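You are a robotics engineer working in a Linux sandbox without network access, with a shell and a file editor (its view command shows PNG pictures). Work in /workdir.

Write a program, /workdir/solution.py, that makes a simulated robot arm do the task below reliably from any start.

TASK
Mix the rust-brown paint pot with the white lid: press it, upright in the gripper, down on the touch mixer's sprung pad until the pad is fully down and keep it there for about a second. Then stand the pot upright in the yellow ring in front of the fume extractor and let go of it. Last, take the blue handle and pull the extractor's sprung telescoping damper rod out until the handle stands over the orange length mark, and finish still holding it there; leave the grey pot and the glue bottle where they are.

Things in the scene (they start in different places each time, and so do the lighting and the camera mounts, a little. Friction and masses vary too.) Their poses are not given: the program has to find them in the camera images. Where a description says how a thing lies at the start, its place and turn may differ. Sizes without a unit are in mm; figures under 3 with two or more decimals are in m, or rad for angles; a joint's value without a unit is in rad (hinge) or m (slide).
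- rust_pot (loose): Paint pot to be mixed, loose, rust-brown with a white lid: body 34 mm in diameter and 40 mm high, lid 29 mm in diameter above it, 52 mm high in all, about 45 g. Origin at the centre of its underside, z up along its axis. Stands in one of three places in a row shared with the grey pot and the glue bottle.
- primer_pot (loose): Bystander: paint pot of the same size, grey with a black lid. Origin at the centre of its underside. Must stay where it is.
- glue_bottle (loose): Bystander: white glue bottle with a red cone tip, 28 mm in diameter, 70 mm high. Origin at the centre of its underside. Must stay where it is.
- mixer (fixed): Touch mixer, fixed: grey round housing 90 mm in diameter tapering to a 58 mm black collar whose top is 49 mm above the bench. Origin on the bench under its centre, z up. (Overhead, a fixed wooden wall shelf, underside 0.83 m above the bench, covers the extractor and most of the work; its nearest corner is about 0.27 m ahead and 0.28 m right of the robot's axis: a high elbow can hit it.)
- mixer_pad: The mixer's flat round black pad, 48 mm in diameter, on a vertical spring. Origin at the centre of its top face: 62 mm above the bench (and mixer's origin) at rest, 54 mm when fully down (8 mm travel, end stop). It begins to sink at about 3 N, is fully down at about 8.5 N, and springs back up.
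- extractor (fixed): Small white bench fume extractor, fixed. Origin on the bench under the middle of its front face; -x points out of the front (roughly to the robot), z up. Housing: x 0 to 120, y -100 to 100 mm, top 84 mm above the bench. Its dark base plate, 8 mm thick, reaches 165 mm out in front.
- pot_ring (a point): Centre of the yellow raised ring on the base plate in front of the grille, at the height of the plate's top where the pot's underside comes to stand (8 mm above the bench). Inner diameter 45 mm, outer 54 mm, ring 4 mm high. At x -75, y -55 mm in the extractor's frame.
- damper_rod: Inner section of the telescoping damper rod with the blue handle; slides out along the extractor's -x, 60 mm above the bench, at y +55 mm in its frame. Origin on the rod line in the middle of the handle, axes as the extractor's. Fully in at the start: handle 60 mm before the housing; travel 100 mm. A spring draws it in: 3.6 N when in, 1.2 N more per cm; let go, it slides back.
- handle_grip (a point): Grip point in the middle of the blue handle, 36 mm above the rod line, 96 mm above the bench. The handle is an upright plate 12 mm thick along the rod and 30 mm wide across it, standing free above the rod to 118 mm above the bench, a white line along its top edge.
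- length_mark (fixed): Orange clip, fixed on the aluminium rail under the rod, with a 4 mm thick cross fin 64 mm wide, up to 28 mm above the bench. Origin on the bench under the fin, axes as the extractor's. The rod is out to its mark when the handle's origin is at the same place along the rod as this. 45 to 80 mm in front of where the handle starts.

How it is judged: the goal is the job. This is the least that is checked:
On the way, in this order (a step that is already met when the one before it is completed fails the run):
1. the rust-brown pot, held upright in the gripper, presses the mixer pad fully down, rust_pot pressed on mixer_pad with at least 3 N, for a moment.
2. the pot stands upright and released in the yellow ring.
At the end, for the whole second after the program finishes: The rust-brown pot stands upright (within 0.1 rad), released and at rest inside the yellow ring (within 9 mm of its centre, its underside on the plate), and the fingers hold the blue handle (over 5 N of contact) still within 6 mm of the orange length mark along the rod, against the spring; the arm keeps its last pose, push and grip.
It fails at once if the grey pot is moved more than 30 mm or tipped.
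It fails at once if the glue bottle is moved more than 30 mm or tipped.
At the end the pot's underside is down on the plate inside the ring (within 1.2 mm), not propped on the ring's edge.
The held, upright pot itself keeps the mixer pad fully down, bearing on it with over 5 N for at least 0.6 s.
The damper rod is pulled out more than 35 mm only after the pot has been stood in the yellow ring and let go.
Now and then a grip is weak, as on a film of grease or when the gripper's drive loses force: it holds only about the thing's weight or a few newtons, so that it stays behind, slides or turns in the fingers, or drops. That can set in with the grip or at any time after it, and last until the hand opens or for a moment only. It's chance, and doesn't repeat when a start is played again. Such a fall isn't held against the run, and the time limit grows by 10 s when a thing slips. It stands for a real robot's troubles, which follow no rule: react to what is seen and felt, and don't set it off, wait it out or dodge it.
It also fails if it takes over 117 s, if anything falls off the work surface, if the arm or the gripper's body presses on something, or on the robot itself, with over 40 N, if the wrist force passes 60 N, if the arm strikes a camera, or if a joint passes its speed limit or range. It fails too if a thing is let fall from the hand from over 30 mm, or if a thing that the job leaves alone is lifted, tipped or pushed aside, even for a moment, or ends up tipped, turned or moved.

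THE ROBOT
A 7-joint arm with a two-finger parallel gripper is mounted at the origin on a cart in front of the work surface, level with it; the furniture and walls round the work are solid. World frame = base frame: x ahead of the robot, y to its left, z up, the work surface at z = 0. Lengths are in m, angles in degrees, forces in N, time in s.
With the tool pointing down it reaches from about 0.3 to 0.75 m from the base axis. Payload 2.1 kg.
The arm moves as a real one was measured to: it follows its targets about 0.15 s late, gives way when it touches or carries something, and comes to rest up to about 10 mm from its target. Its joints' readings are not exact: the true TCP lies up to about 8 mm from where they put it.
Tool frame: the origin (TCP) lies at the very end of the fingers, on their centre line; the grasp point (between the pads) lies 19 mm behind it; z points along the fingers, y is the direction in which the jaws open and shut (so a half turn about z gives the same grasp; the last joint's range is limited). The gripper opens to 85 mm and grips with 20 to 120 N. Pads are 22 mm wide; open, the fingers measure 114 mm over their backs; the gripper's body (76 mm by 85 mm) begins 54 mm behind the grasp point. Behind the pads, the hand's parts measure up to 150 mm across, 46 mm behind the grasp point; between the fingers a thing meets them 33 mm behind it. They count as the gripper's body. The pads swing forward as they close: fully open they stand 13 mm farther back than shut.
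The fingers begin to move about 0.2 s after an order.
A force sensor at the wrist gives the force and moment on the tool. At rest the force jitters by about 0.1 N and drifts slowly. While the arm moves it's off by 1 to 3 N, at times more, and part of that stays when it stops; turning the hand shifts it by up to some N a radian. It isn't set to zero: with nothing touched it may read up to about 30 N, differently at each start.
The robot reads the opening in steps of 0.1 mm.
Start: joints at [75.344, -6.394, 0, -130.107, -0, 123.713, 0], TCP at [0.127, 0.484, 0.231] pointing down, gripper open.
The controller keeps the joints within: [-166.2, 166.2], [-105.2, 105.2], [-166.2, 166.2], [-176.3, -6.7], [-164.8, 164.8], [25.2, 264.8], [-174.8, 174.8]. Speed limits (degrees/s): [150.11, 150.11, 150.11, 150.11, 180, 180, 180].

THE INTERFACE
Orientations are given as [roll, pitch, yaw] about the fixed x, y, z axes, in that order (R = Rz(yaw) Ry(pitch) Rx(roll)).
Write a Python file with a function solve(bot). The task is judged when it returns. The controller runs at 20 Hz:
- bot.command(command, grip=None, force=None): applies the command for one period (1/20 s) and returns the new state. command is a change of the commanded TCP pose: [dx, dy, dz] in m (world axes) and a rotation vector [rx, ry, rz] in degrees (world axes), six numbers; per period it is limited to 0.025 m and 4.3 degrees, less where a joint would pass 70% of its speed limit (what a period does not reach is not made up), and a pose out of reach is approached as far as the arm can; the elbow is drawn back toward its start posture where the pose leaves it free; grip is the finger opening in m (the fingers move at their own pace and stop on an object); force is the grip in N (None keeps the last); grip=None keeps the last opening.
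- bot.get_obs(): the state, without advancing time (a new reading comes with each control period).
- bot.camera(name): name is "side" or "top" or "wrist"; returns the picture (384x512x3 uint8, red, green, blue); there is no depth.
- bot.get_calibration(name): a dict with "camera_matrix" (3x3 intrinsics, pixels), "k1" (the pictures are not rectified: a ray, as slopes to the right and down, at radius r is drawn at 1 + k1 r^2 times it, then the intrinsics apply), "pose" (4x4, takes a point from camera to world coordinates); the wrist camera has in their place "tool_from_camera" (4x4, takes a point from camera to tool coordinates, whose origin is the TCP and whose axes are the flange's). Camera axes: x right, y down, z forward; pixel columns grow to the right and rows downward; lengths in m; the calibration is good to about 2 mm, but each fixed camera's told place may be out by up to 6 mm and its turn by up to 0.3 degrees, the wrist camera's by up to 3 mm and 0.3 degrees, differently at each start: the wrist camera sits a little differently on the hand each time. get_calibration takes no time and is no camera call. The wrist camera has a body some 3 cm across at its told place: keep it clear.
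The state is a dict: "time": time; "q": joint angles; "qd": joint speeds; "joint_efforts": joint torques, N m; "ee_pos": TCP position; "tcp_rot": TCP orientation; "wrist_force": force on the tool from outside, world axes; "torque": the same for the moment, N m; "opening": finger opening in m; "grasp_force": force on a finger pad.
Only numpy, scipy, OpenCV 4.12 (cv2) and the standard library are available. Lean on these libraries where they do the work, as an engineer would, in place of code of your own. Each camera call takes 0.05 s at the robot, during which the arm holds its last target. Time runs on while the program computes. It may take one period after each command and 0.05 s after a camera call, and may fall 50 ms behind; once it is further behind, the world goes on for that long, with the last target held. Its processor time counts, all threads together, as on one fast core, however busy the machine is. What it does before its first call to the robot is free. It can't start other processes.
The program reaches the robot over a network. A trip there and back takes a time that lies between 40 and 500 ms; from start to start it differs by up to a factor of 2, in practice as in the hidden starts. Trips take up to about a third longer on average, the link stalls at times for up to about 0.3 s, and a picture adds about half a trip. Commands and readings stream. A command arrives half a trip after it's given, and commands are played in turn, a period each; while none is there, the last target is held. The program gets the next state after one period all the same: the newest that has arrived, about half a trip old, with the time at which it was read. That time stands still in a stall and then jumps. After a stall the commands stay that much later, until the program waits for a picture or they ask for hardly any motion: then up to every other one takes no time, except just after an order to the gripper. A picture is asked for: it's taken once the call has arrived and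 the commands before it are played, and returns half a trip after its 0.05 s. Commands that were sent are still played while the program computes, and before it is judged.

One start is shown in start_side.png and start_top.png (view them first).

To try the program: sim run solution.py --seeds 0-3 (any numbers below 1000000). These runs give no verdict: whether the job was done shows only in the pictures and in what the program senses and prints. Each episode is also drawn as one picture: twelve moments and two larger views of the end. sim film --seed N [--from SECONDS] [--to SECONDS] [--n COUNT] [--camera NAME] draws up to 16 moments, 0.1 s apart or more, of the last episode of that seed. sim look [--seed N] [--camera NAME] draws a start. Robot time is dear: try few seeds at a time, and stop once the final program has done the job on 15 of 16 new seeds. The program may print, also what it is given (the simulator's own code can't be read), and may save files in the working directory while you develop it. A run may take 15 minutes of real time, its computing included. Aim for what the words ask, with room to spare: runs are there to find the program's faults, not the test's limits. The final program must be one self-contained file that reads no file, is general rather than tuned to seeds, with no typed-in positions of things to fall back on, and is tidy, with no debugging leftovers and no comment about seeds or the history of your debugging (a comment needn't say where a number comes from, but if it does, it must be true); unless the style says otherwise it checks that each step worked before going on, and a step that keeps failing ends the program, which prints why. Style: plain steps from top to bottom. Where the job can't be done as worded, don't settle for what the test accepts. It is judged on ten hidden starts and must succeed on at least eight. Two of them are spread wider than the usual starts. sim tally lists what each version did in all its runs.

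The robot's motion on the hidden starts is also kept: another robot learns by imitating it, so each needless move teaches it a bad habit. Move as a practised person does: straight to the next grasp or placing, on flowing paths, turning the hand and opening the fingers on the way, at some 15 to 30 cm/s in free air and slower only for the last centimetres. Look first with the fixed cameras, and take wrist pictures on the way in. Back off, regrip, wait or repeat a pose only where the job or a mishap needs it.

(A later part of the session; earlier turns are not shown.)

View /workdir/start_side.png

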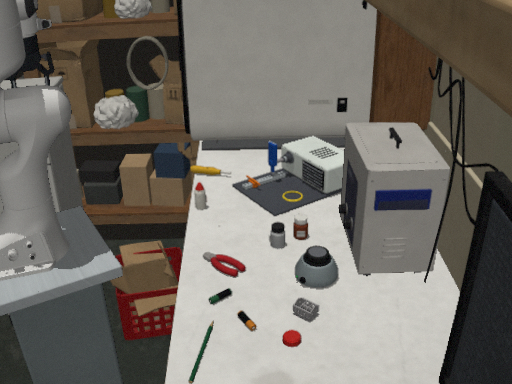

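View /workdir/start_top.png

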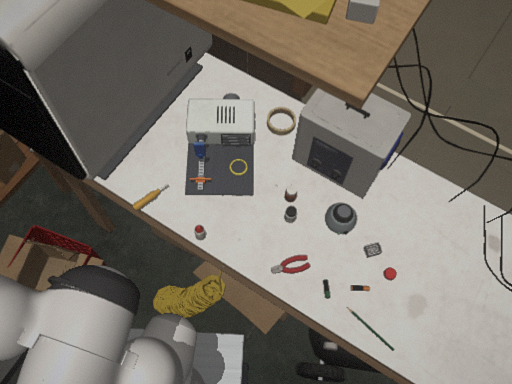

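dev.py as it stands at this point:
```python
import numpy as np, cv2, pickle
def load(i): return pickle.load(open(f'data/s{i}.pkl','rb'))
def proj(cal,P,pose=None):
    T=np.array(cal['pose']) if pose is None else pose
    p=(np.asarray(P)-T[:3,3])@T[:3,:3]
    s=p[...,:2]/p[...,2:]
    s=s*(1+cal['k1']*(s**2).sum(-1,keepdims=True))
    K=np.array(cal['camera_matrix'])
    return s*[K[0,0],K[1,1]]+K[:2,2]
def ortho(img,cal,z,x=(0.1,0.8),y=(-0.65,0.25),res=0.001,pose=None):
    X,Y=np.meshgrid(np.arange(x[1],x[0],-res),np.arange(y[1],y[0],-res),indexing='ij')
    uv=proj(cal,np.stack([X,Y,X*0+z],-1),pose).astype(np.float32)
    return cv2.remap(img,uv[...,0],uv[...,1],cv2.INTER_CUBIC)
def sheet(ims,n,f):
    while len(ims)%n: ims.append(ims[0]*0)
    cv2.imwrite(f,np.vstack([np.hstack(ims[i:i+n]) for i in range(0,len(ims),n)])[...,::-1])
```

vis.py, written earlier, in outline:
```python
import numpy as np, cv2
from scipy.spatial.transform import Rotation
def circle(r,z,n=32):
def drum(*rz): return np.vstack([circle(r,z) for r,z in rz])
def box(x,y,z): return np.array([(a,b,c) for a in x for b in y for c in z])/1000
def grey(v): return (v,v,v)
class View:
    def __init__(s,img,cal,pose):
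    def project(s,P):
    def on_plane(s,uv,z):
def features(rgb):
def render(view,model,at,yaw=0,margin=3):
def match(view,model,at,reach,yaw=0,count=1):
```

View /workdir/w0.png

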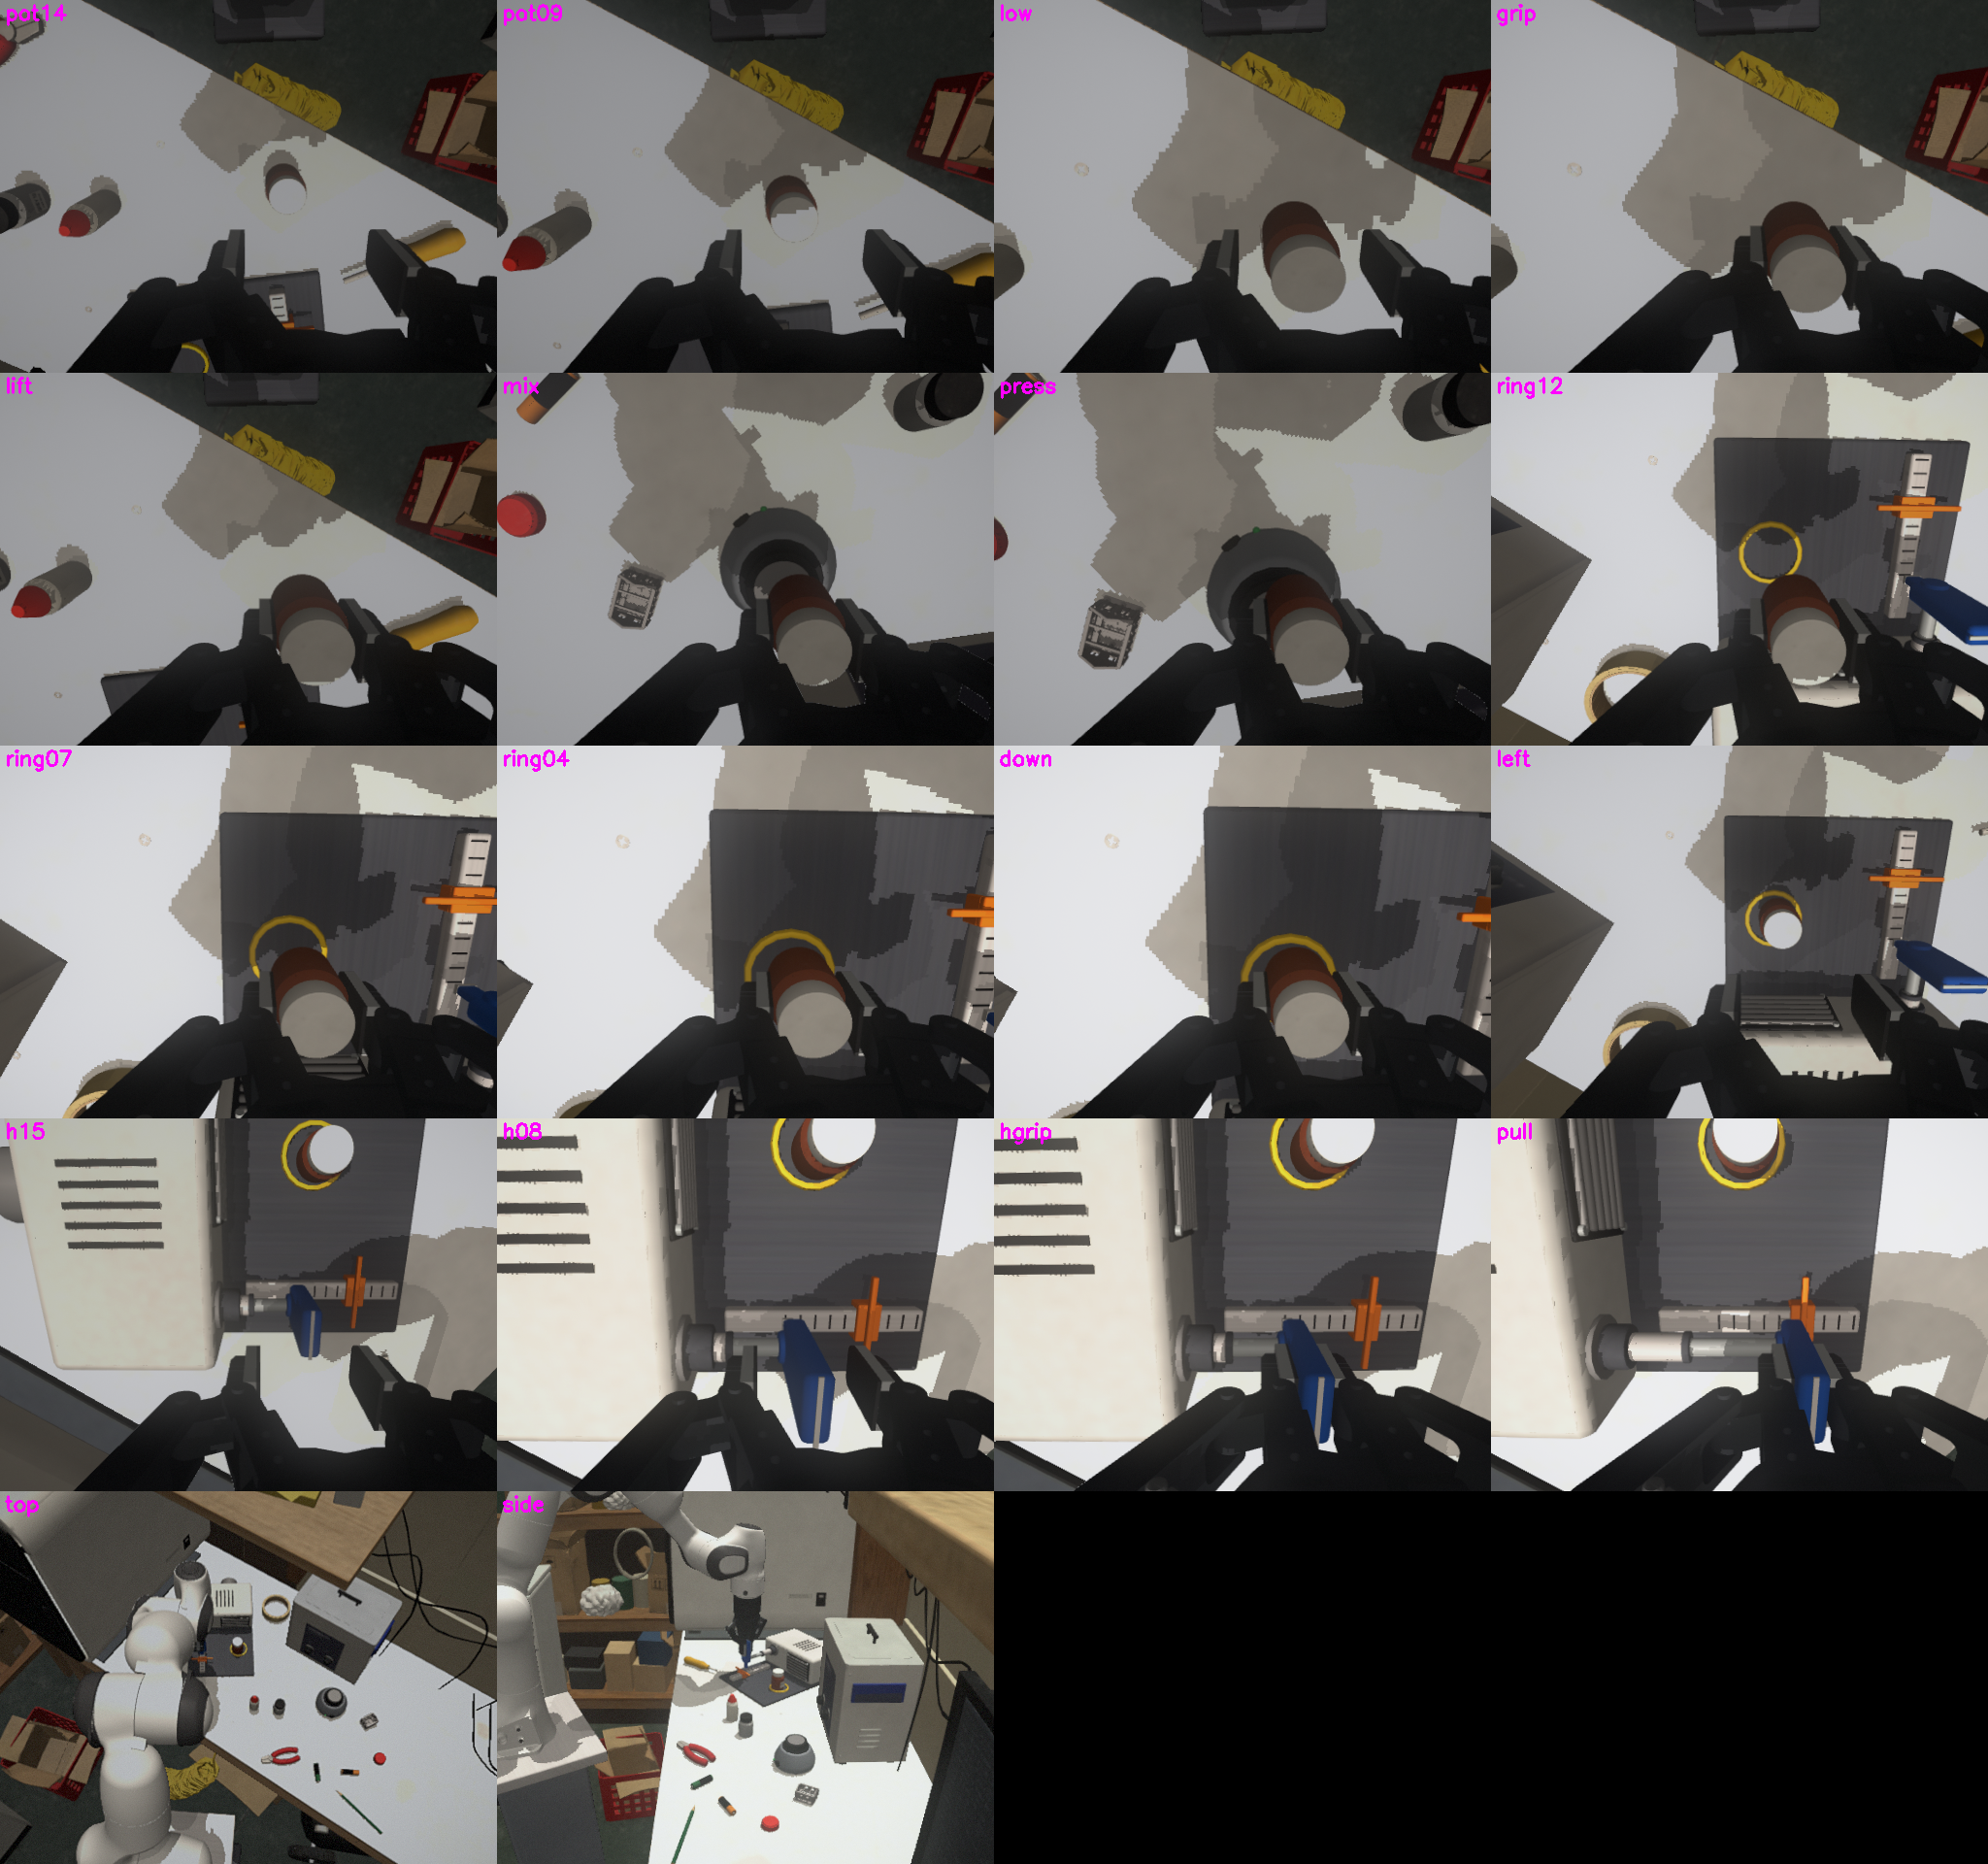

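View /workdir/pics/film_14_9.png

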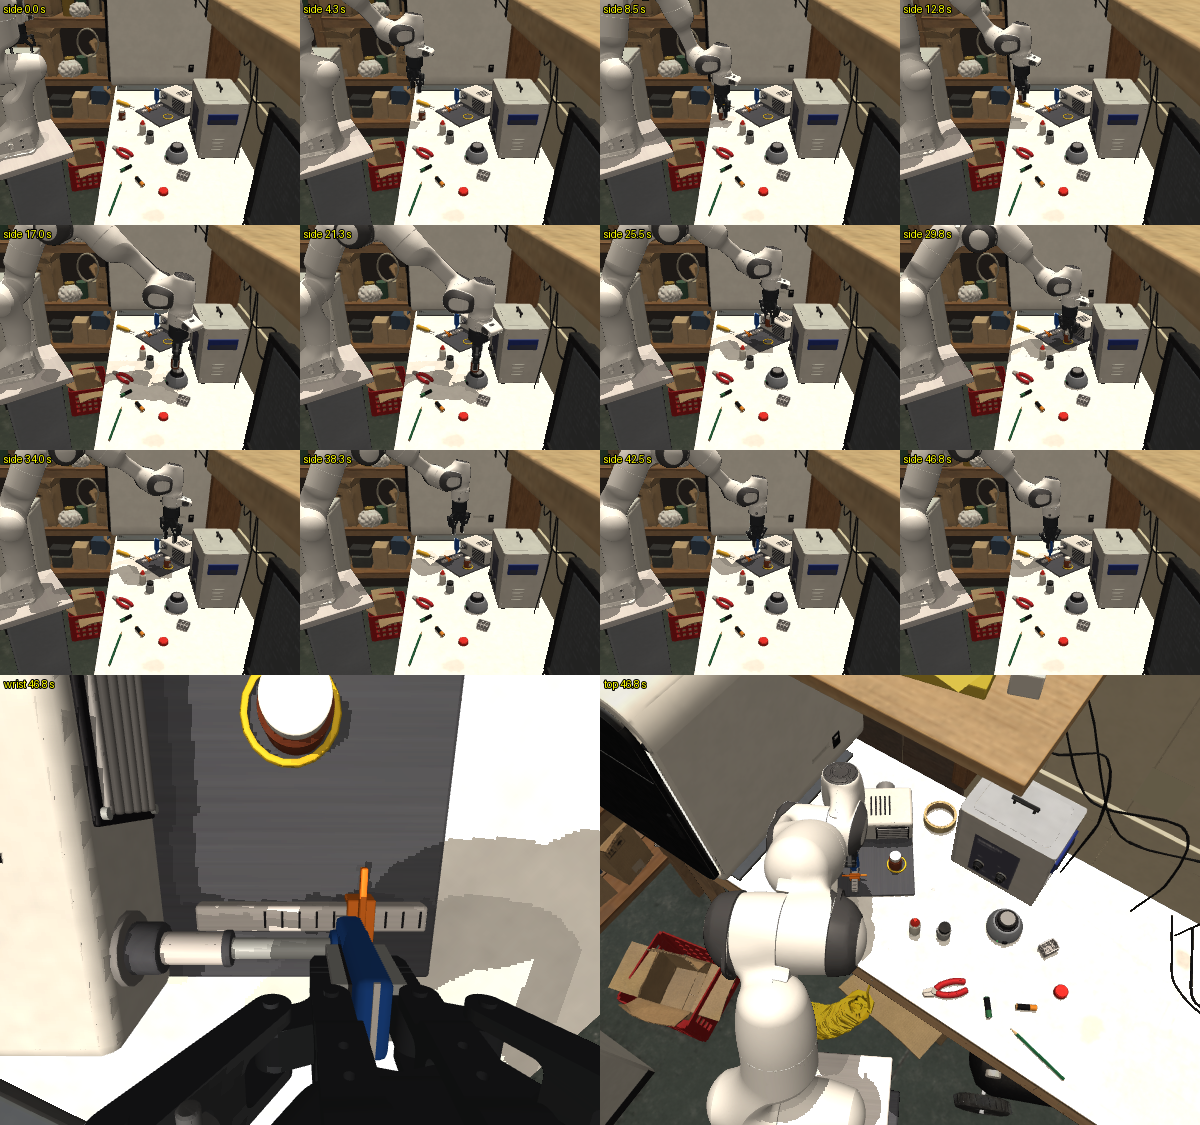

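```bash
cd /workdir; cat > t4.py <<'E'
from dev import *
ims=[]
for k,f in enumerate(['635761','485657']):
    d=pickle.load(open(f'data/x_{f}.pkl','rb'))
    P={n:im for n,im,o,_ in d['pics']}
    for n,(x,y) in (('pot09',(305,215)),('mix',(300,240)),('ring07',(310,245)),('h15',(330,190)),('h15',(330,80)),('pull',(325,250))):
        im=P[n][y-80:y+80,x-75:x+75]; im=(255*(im/255.)**.7).astype(np.uint8)
        ims.append(cv2.resize(im,None,fx=3,fy=3,interpolation=cv2.INTER_NEAREST))
sheet(ims,4,'a.png')
# flange height and box height
def fk(q):
    a=[0,0,0,.0825,-.0825,0,.088];dd=[.333,0,.316,0,.384,0,0];al=[0,-90,90,90,-90,90,90];T=np.eye(4)
    for i in range(7):
        c,s=np.cos(np.radians(q[i])),np.sin(np.radians(q[i]));ca,sa=np.cos(np.radians(al[i])),np.sin(np.radians(al[i]))
        T=T@np.array([[c,-s,0,a[i]],[s*ca,c*ca,-sa,-sa*dd[i]],[s*sa,c*sa,ca,ca*dd[i]],[0,0,0,1]])
    return T
print(fk([75.344,-6.394,0,-130.107,0,123.713,0])[:3,3]-[0,0,.107])
from vis import View
d=load(0); t=View(d['top'],d['top_cal'],d['top_cal']['pose']); s=View(d['side'],d['side_cal'],d['side_cal']['pose'])
print(t.on_plane([150+650/3,70+380/3],0),t.on_plane([150+430/3,70+263/3],0))
for z in (.18,.2,.22,.24): print(z,t.on_plane([150+716/3,70+255/3],z),s.on_plane([160+607/3,120+152/3],z))
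E
python3 t4.py
```

View /workdir/a.png

```text
[0.1265095  0.48373871 0.40471504]
[ 0.55739235 -0.48922003  0.        ] [ 0.67849718 -0.28141856  0.        ]
0.18 [ 0.59237186 -0.50875145  0.18      ] [ 0.64490692 -0.37490739  0.18      ]
0.2 [ 0.58087775 -0.50246406  0.2       ] [ 0.61504596 -0.40383038  0.2       ]
0.22 [ 0.56938364 -0.49617667  0.22      ] [ 0.58518501 -0.43275336  0.22      ]
0.24 [ 0.55788953 -0.48988928  0.24      ] [ 0.55532405 -0.46167635  0.24      ]
```

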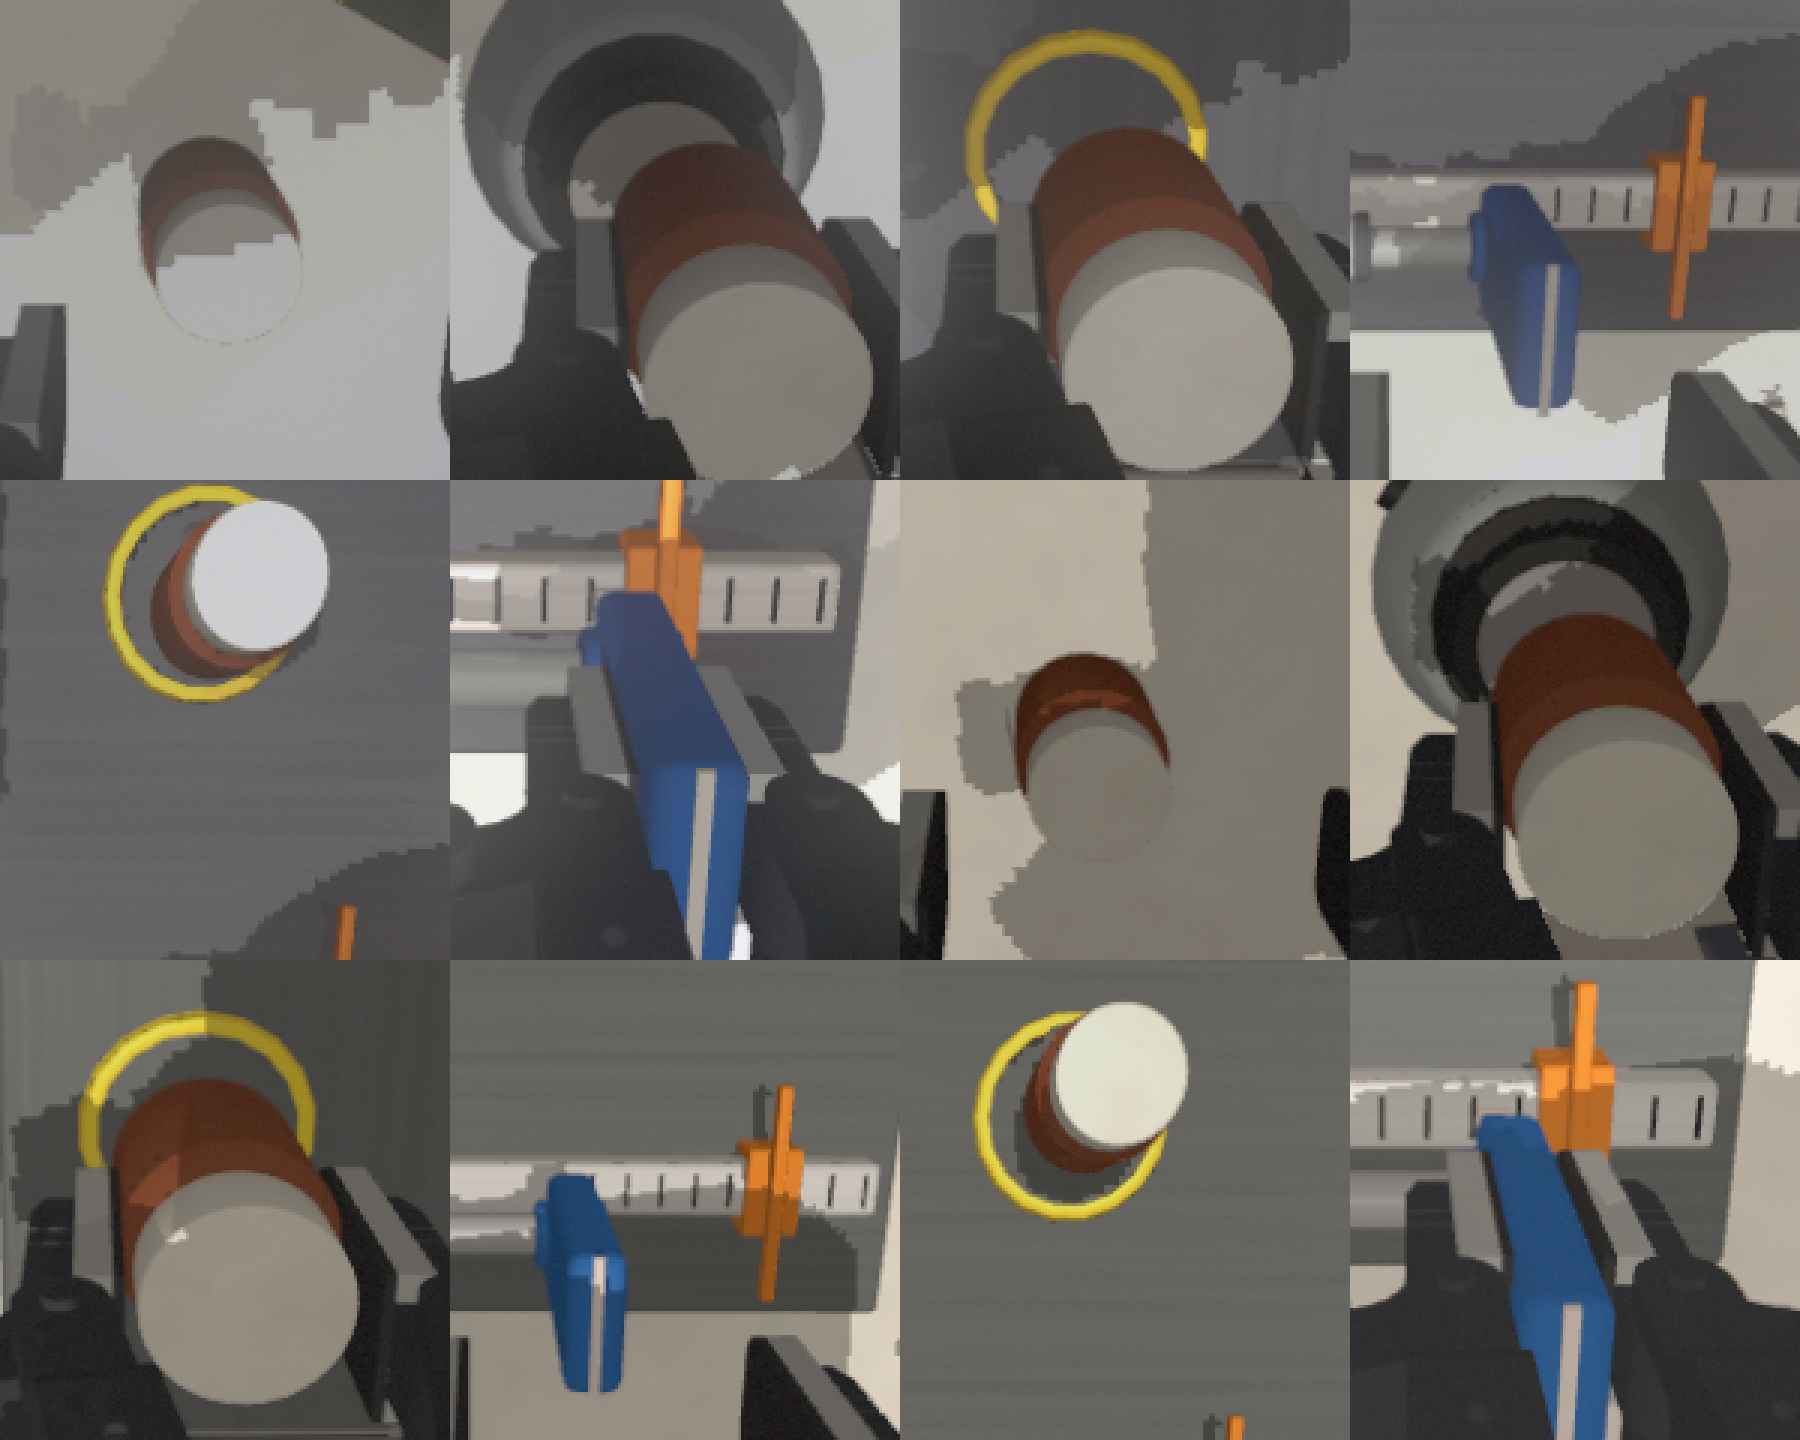

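```bash
cd /workdir; cat > vis2.py <<'E'
import numpy as np, cv2
from scipy.spatial.transform import Rotation
from scipy.optimize import least_squares
from scipy.ndimage import map_coordinates
from vis import circle,drum,box,grey,View,features
BRIGHT,RED,YELLOW=np.eye(3)
def frame(p,yaw=0,pitch=0,roll=0):
    T=np.eye(4); T[:3,:3]=Rotation.from_euler('xyz',[roll,pitch,yaw],degrees=True).as_matrix(); T[:3,3]=p; return T
def apply(T,P): return P@T[:3,:3].T+T[:3,3]
def outline(view,model,T):
    hulls=[]
    for P,*_ in model:
        uv=view.project(apply(T,P)).astype(np.float32); i=cv2.convexHull(uv,returnPoints=False)[:,0]; hulls.append((P[i],uv[i]))
    pts,nor,cues=[],[],[]
    for k,((P,uv),(_,_,cue)) in enumerate(zip(hulls,model)):
        if cue is None: continue
        for a,b,u,v in zip(P,np.roll(P,-1,0),uv,np.roll(uv,-1,0)):
            L=np.linalg.norm(v-u); n=int(L/3)+1
            for s in (np.arange(n)+.5)/n:
                w=u+s*(v-u)
                if all(cv2.pointPolygonTest(h,tuple(map(float,w)),True)<-1.5 for _,h in hulls[k+1:]):
                    pts.append(a+s*(b-a)); nor.append([(v-u)[1]/L,-(v-u)[0]/L]); cues.append(cue)
    return np.array(pts),np.array(nor),np.array(cues)
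def fit(view,model,T,slack,reaches=(6,3,2)):
    slack=np.array(slack,float); x=np.zeros(6)
    def pose(x):
        M=np.eye(4); M[:3,3]=(x*slack)[:3]/1000; M[:3,:3]=Rotation.from_rotvec((x*slack)[3:],degrees=True).as_matrix(); return T@M
    for r in reaches:
        P,n,c=outline(view,model,pose(x)); uv=view.project(apply(pose(x),P))
        s=np.arange(-r-1,r+1.01,.25)
        g=(uv[:,None]+s[:,None]*n[:,None]).astype(np.float32)
        prof=(cv2.remap(view.img,g[...,0],g[...,1],cv2.INTER_CUBIC,borderMode=cv2.BORDER_REPLICATE)*c[:,None]).sum(-1)
        st=prof[:,:-8]-prof[:,8:]
        ok=st.max(1)>.06
        best=st.argmax(1); w=np.clip(st-.6*st.max(1,keepdims=True),0,None)*(abs(np.arange(st.shape[1])-best[:,None])<7)
        d=(w*s[4:-4]).sum(1)/(w.sum(1)+1e-9)
        tg=uv+d[:,None]*n
        f=lambda x: ((view.project(apply(pose(x),P))-tg)*n).sum(1)
        x=least_squares(lambda x:np.r_[f(x)[ok],x],x,loss='cauchy',f_scale=r/4,max_nfev=12).x
    good=ok&(abs(f(x))<1)
    return pose(x),good.mean(),(view.project(apply(pose(x),P)),good)
POT=[(drum((17,0),(17,37),(14.5,42)),0,RED),(drum((14.5,42),(14.5,52)),0,-RED),(circle(14.5,52),0,BRIGHT)]
RING=[(drum((27,0),(27,4)),0,YELLOW),(circle(22.5,4),0,-YELLOW)]
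MIX=[(drum((45,0),(45,10),(38,32),(29,43)),0,-BRIGHT),(drum((29,43),(29,49),(24,62)),0,-BRIGHT),(circle(22,62),0,BRIGHT)]
HANDLE=[(box((-6,6),(-15,15),(52,117)),0,-YELLOW),(box((-1.2,1.2),(-15,15),(118,)),0,YELLOW)]
MARK=[(box((-2,2),(-32,32),(20,28)),0,RED)]
E
cat > t5.py <<'E'
from dev import *
from vis2 import *
import vis,time
np.set_printoptions(precision=1,suppress=True,linewidth=200)
ims=[]
def show(im,r,T,v):
    uv,g=r; c=uv.mean(0).astype(int); im=(255*(im/255.)**.7).astype(np.uint8)
    b=cv2.resize(im,None,fx=3,fy=3,interpolation=cv2.INTER_CUBIC)
    for p,k in zip(uv,g): cv2.circle(b,tuple((p*3+1).round().astype(int)),1,(0,255,0) if k else (255,0,255),-1)
    b=cv2.copyMakeBorder(b,*[200]*4,0); ims.append(b[c[1]*3:c[1]*3+400,c[0]*3+20:c[0]*3+380])
for k,f in enumerate(['635761','485657']):
    d=pickle.load(open(f'data/x_{f}.pkl','rb')); wc=d['wc']
    V={}
    for n,im,o,_ in d['pics'][:-2]:
        H=frame(o['ee_pos'],*o['tcp_rot'][::-1]); V[n]=(View(im,wc,H@wc['tool_from_camera']),H,im)
    def go(n,m,T,sl,lab,**kw):
        v,H,im=V[n]; t=time.time(); T,q,r=fit(v,m,T,sl,**kw); t=time.time()-t
        print(lab,n,T[:3,3]*1000,'tool',(np.linalg.inv(H)@T)[:3,3]*1000,Rotation.from_matrix(T[:3,:3]).as_euler('xyz',degrees=True),round(q,2),round(t,3))
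        show(im,r,T,v); return T
    p=vis.match(V['pot09'][0],vis.RUST,d['pot'],40)[0][1]
    T=frame(p)
    for n in('pot14','pot09','low','grip'): T=go(n,POT,T,[10,10,10,0,0,0],'pot')
    G=np.linalg.inv(V['grip'][1])@T
    for n in('lift','mix','ring07'): go(n,POT,V[n][1]@G,[10,10,10,10,10,0],'held')
    go('mix',MIX,frame(d['mix']),[10,10,2,0,0,0],'mix',reaches=(12,6,3,2))
    E=frame(d['e']+p-d['pot'],d['ey'])
    for n in('ring12','ring07','left','h15'): go(n,RING,E@frame([-.075,-.055,.008]),[10,10,10,0,0,0],'ring',reaches=(12,6,3,2))
    for n in('h15','h08'): go(n,HANDLE,E@frame([-.06,.055,0]),[10,10,5,0,0,0],'handle',reaches=(16,6,3,2))
    go('h15',MARK,E@frame([-.115 if k==0 else -.125,.055,0]),[10,10,5,0,0,0],'mark',reaches=(16,6,3,2))
sheet(ims,5,'a.png')
E
python3 t5.py
```

View /workdir/a.png

```text
pot pot14 [452.8 -21.6   2.1] tool [  4.8  -1.3 139.6] [0. 0. 0.] 0.67 0.017
pot pot09 [452.5 -20.4   3.3] tool [ 2.6 -2.4 84.8] [0. 0. 0.] 0.69 0.018
pot low [452.3 -19.2   2.9] tool [-0.5 -0.1 15.2] [0. 0. 0.] 0.41 0.025
pot grip [452.4 -17.4   6.2] tool [-1.4 -0.7 12.1] [0. 0. 0.] 0.42 0.024
held lift [457.9 -14.6  96.7] tool [ 0.3 -1.4 12.9] [ 1.1 -2.4  1. ] 0.57 0.024
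held mix [ 493.1 -410.1   95.8] tool [ 0.3 -1.4 12.9] [  0.3  -3.2 -36.1] 0.66 0.024
held ring07 [ 649.5 -129.6   54.7] tool [ 0.4 -1.5 13.2] [ 0.1 -1.4  8.8] 0.69 0.023
mix mix [ 491.  -416.5   16.4] tool [ 1.5  4.9 92.3] [0. 0. 0.] 0.36 0.045
ring ring12 [ 652.  -133.9    7.3] tool [ -2.8   4.5 112.1] [0. 0. 6.] 0.92 0.021
ring ring07 [ 651.8 -132.8    9.4] tool [ 3.1  1.7 58.5] [0. 0. 6.] 0.62 0.025
ring left [ 651.5 -133.9    8.4] tool [ -1.9  -0.3 140.9] [0. 0. 6.] 0.69 0.019
ring h15 [ 647.4 -138.2    8.3] tool [-119.1  -23.7  136.6] [0. 0. 6.] 0.7 0.025
handle h15 [650.6 -20.4  -2.7] tool [ -2.1  -9.5 148.3] [0. 0. 6.] 0.79 0.019
handle h08 [650.2 -16.1  -0.4] tool [ 4.8 -0.1 78.1] [0. 0. 6.] 0.6 0.025
mark h15 [608.5 -18.9  48.3] tool [  3.5 -51.5  97.5] [0. 0. 6.] 0.35 0.02
pot pot14 [442.8 -89.9  -3.5] tool [ 15.4   4.7 145.1] [0. 0. 0.] 0.53 0.019
pot pot09 [443.  -88.5  -1.7] tool [13.2  3.1 89.9] [0. 0. 0.] 0.57 0.02
pot low [442.8 -86.7   0.1] tool [-0.1 -0.8 17.1] [0. 0. 0.] 0.41 0.025
pot grip [443.3 -87.8   0.5] tool [-0.2  1.6 16.8] [0. 0. 0.] 0.41 0.028
held lift [447.4 -86.4  94.9] tool [ 0.5  1.6 14.8] [ 0.5 -2.9  1.1] 0.67 0.025
held mix [ 488.9 -401.9   92.3] tool [ 0.1  1.9 16.6] [ -0.6  -4.8 -27.2] 0.68 0.026
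held ring07 [ 637.  -126.3   51.6] tool [ 0.4  1.8 18.1] [-0.5 -1.7  3.8] 0.73 0.022
mix mix [ 487.3 -402.7   13.6] tool [-1.9  3.2 95.3] [0. 0. 0.] 0.35 0.043
ring ring12 [ 645.2 -125.7    6.1] tool [  0.6   2.6 113.4] [ 0.  0. -7.] 0.79 0.021
ring ring07 [ 644.8 -124.4    7.9] tool [ 8.7 -1.3 61.6] [ 0.  0. -7.] 0.59 0.024
ring left [ 645.  -125.3    6.5] tool [  2.1  -3.1 142.5] [ 0.  0. -7.] 0.8 0.019
ring h15 [ 643.1 -122.7    6.1] tool [-109.3  -15.9  143.1] [ 0.  0. -7.] 0.73 0.021
handle h15 [672.1  -9.7  -3.4] tool [  6.4  -2.4 153.3] [ 0.  0. -7.] 0.72 0.019
handle h08 [671.5  -5.9   0.6] tool [13.2  3.3 76.6] [ 0.  0. -7.] 0.57 0.028
mark h15 [609.   -3.8   0.4] tool [  4.  -65.7 148.5] [ 0.  0. -7.] 0.36 0.023
```

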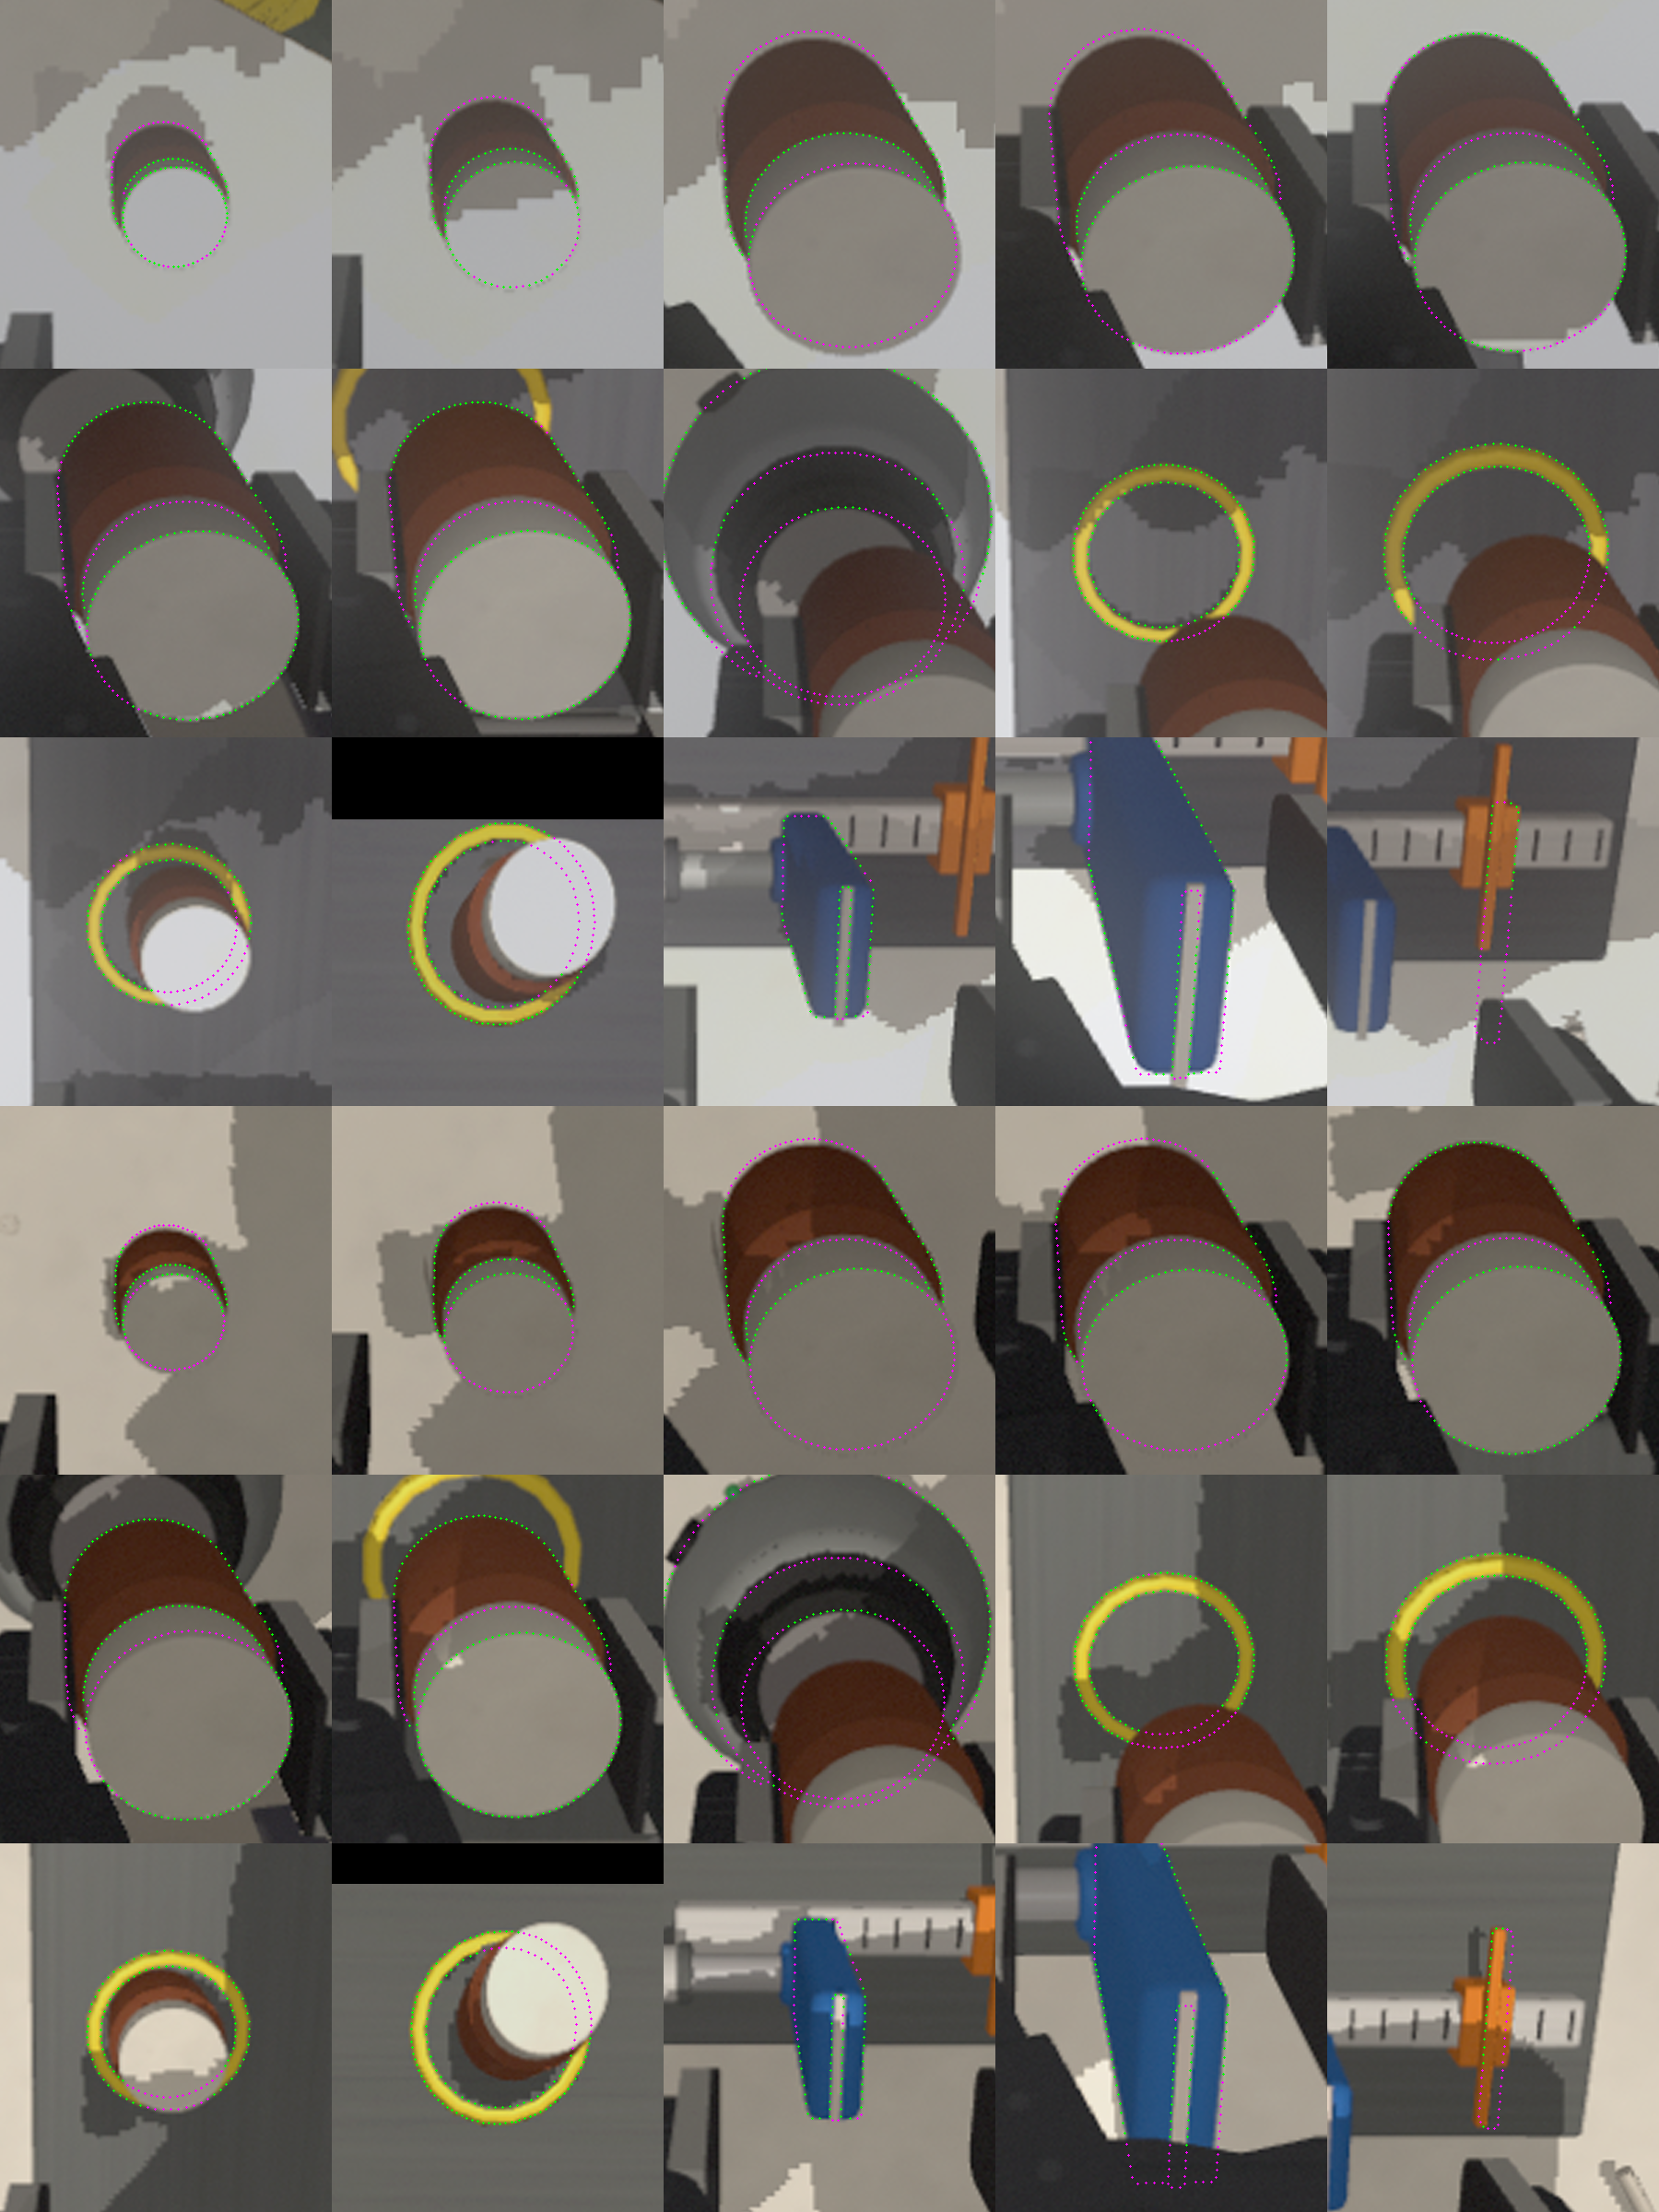

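```bash
cd /workdir; python3 - <<'E'
s=open('vis2.py').read()
s=s.replace("x=least_squares(lambda x:np.r_[f(x)[ok],x],x,loss='cauchy',f_scale=r/4,max_nfev=12).x","x=least_squares(lambda x:np.r_[np.arctan(f(x)[ok]*3/r)*r/3,x],x,max_nfev=12).x")
s=s.replace("    good=ok&","    global last; last=(P,n,tg,ok)\n    good=ok&")
open('vis2.py','w').write(s)
E
cat > t6.py <<'E'
from dev import *
from vis2 import *
import vis2,vis
from scipy.optimize import minimize
np.set_printoptions(precision=2,suppress=True,linewidth=200)
V={}
for k,f in enumerate(['635761','485657']):
    d=pickle.load(open(f'data/x_{f}.pkl','rb')); wc=d['wc']
    for n,im,o,_ in d['pics'][:-2]:
        H=frame(o['ee_pos'],*o['tcp_rot'][::-1]); V[k,n]=(View(im,wc,H@wc['tool_from_camera']),H,im)
def cost(v,m,T,sl):
    T,q,_=fit(v,m,T,sl,reaches=(6,3,3)); P,n,tg,ok=vis2.last
    r=((v.project(apply(T,P))-tg)*n).sum(1)[ok]
    return np.log1p((r/.4)**2).mean(),T
def pot(a): return [(drum((a[0],0),(17,a[1]),(17,a[2]),(14,a[3])),0,RED),(drum((a[4],a[3]),(a[4],52)),0,-RED),(circle(a[4],52),0,BRIGHT)]
S=[(0,'pot14',[.4528,-.0216,0]),(0,'pot09',[.4525,-.0204,0]),(0,'low',[.4523,-.019,0]),(0,'grip',[.4524,-.0174,.003]),(1,'pot14',[.4428,-.09,0]),(1,'pot09',[.443,-.0885,0]),(1,'low',[.4428,-.0867,0]),(1,'grip',[.4433,-.0878,0])]
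def search(fn,a,steps):
    a=np.array(a,float); b=fn(a)
    for st in steps:
        for _ in range(2):
            for i in range(len(a)):
                for s in(st,-st):
                    c=a.copy(); c[i]+=s; v=fn(c)
                    if v<b: a,b=c,v; break
        print(a,b,flush=True)
    return a
a=search(lambda a:np.mean([cost(V[k,n][0],pot(a),frame(p),[10,10,10,0,0,0])[0] for k,n,p in S]),[15.5,2,37,42,14.5],[1,.5,.25])
for k,n,p in S: c,T=cost(V[k,n][0],pot(a),frame(p),[10,10,10,0,0,0]); print(n,c,T[:3,3]*1000)
ims=[]
for k in (0,1):
  for n in ('mix','press'):
    ims.append(cv2.resize((255*(V[k,n][2][120:330,190:400]/255.)**.6).astype(np.uint8),None,fx=3,fy=3,interpolation=cv2.INTER_CUBIC))
ims.append(cv2.resize(load(5)['side'][235:305,275:345],None,fx=9,fy=9,interpolation=cv2.INTER_CUBIC))
ims.append(cv2.resize(load(0)['side'][230:300,270:340],None,fx=9,fy=9,interpolation=cv2.INTER_CUBIC))
sheet(ims,3,'a.png')
E
python3 t6.py
```

View /workdir/a.png

```text
[15.5  4.  35.  40.  14.5] 0.6546774763050109
[15.5  5.  35.  40.5 14.5] 0.59702084035407
[15.25  5.   34.75 40.5  14.5 ] 0.5871156916437169
pot14 0.303775480411217 [452.99 -21.52   1.82]
pot09 0.35922452184355275 [452.7  -20.34   3.01]
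low 0.2669310889714256 [452.07 -19.26   4.73]
grip 0.7358265434986972 [452.73 -17.29   5.61]
pot14 0.8870366957681187 [442.96 -89.97  -2.82]
pot09 0.6964487627012438 [442.42 -88.54   0.49]
low 0.5496968883329452 [441.74 -86.79   2.2 ]
grip 0.8979855516225348 [442.24 -88.12   2.7 ]
```

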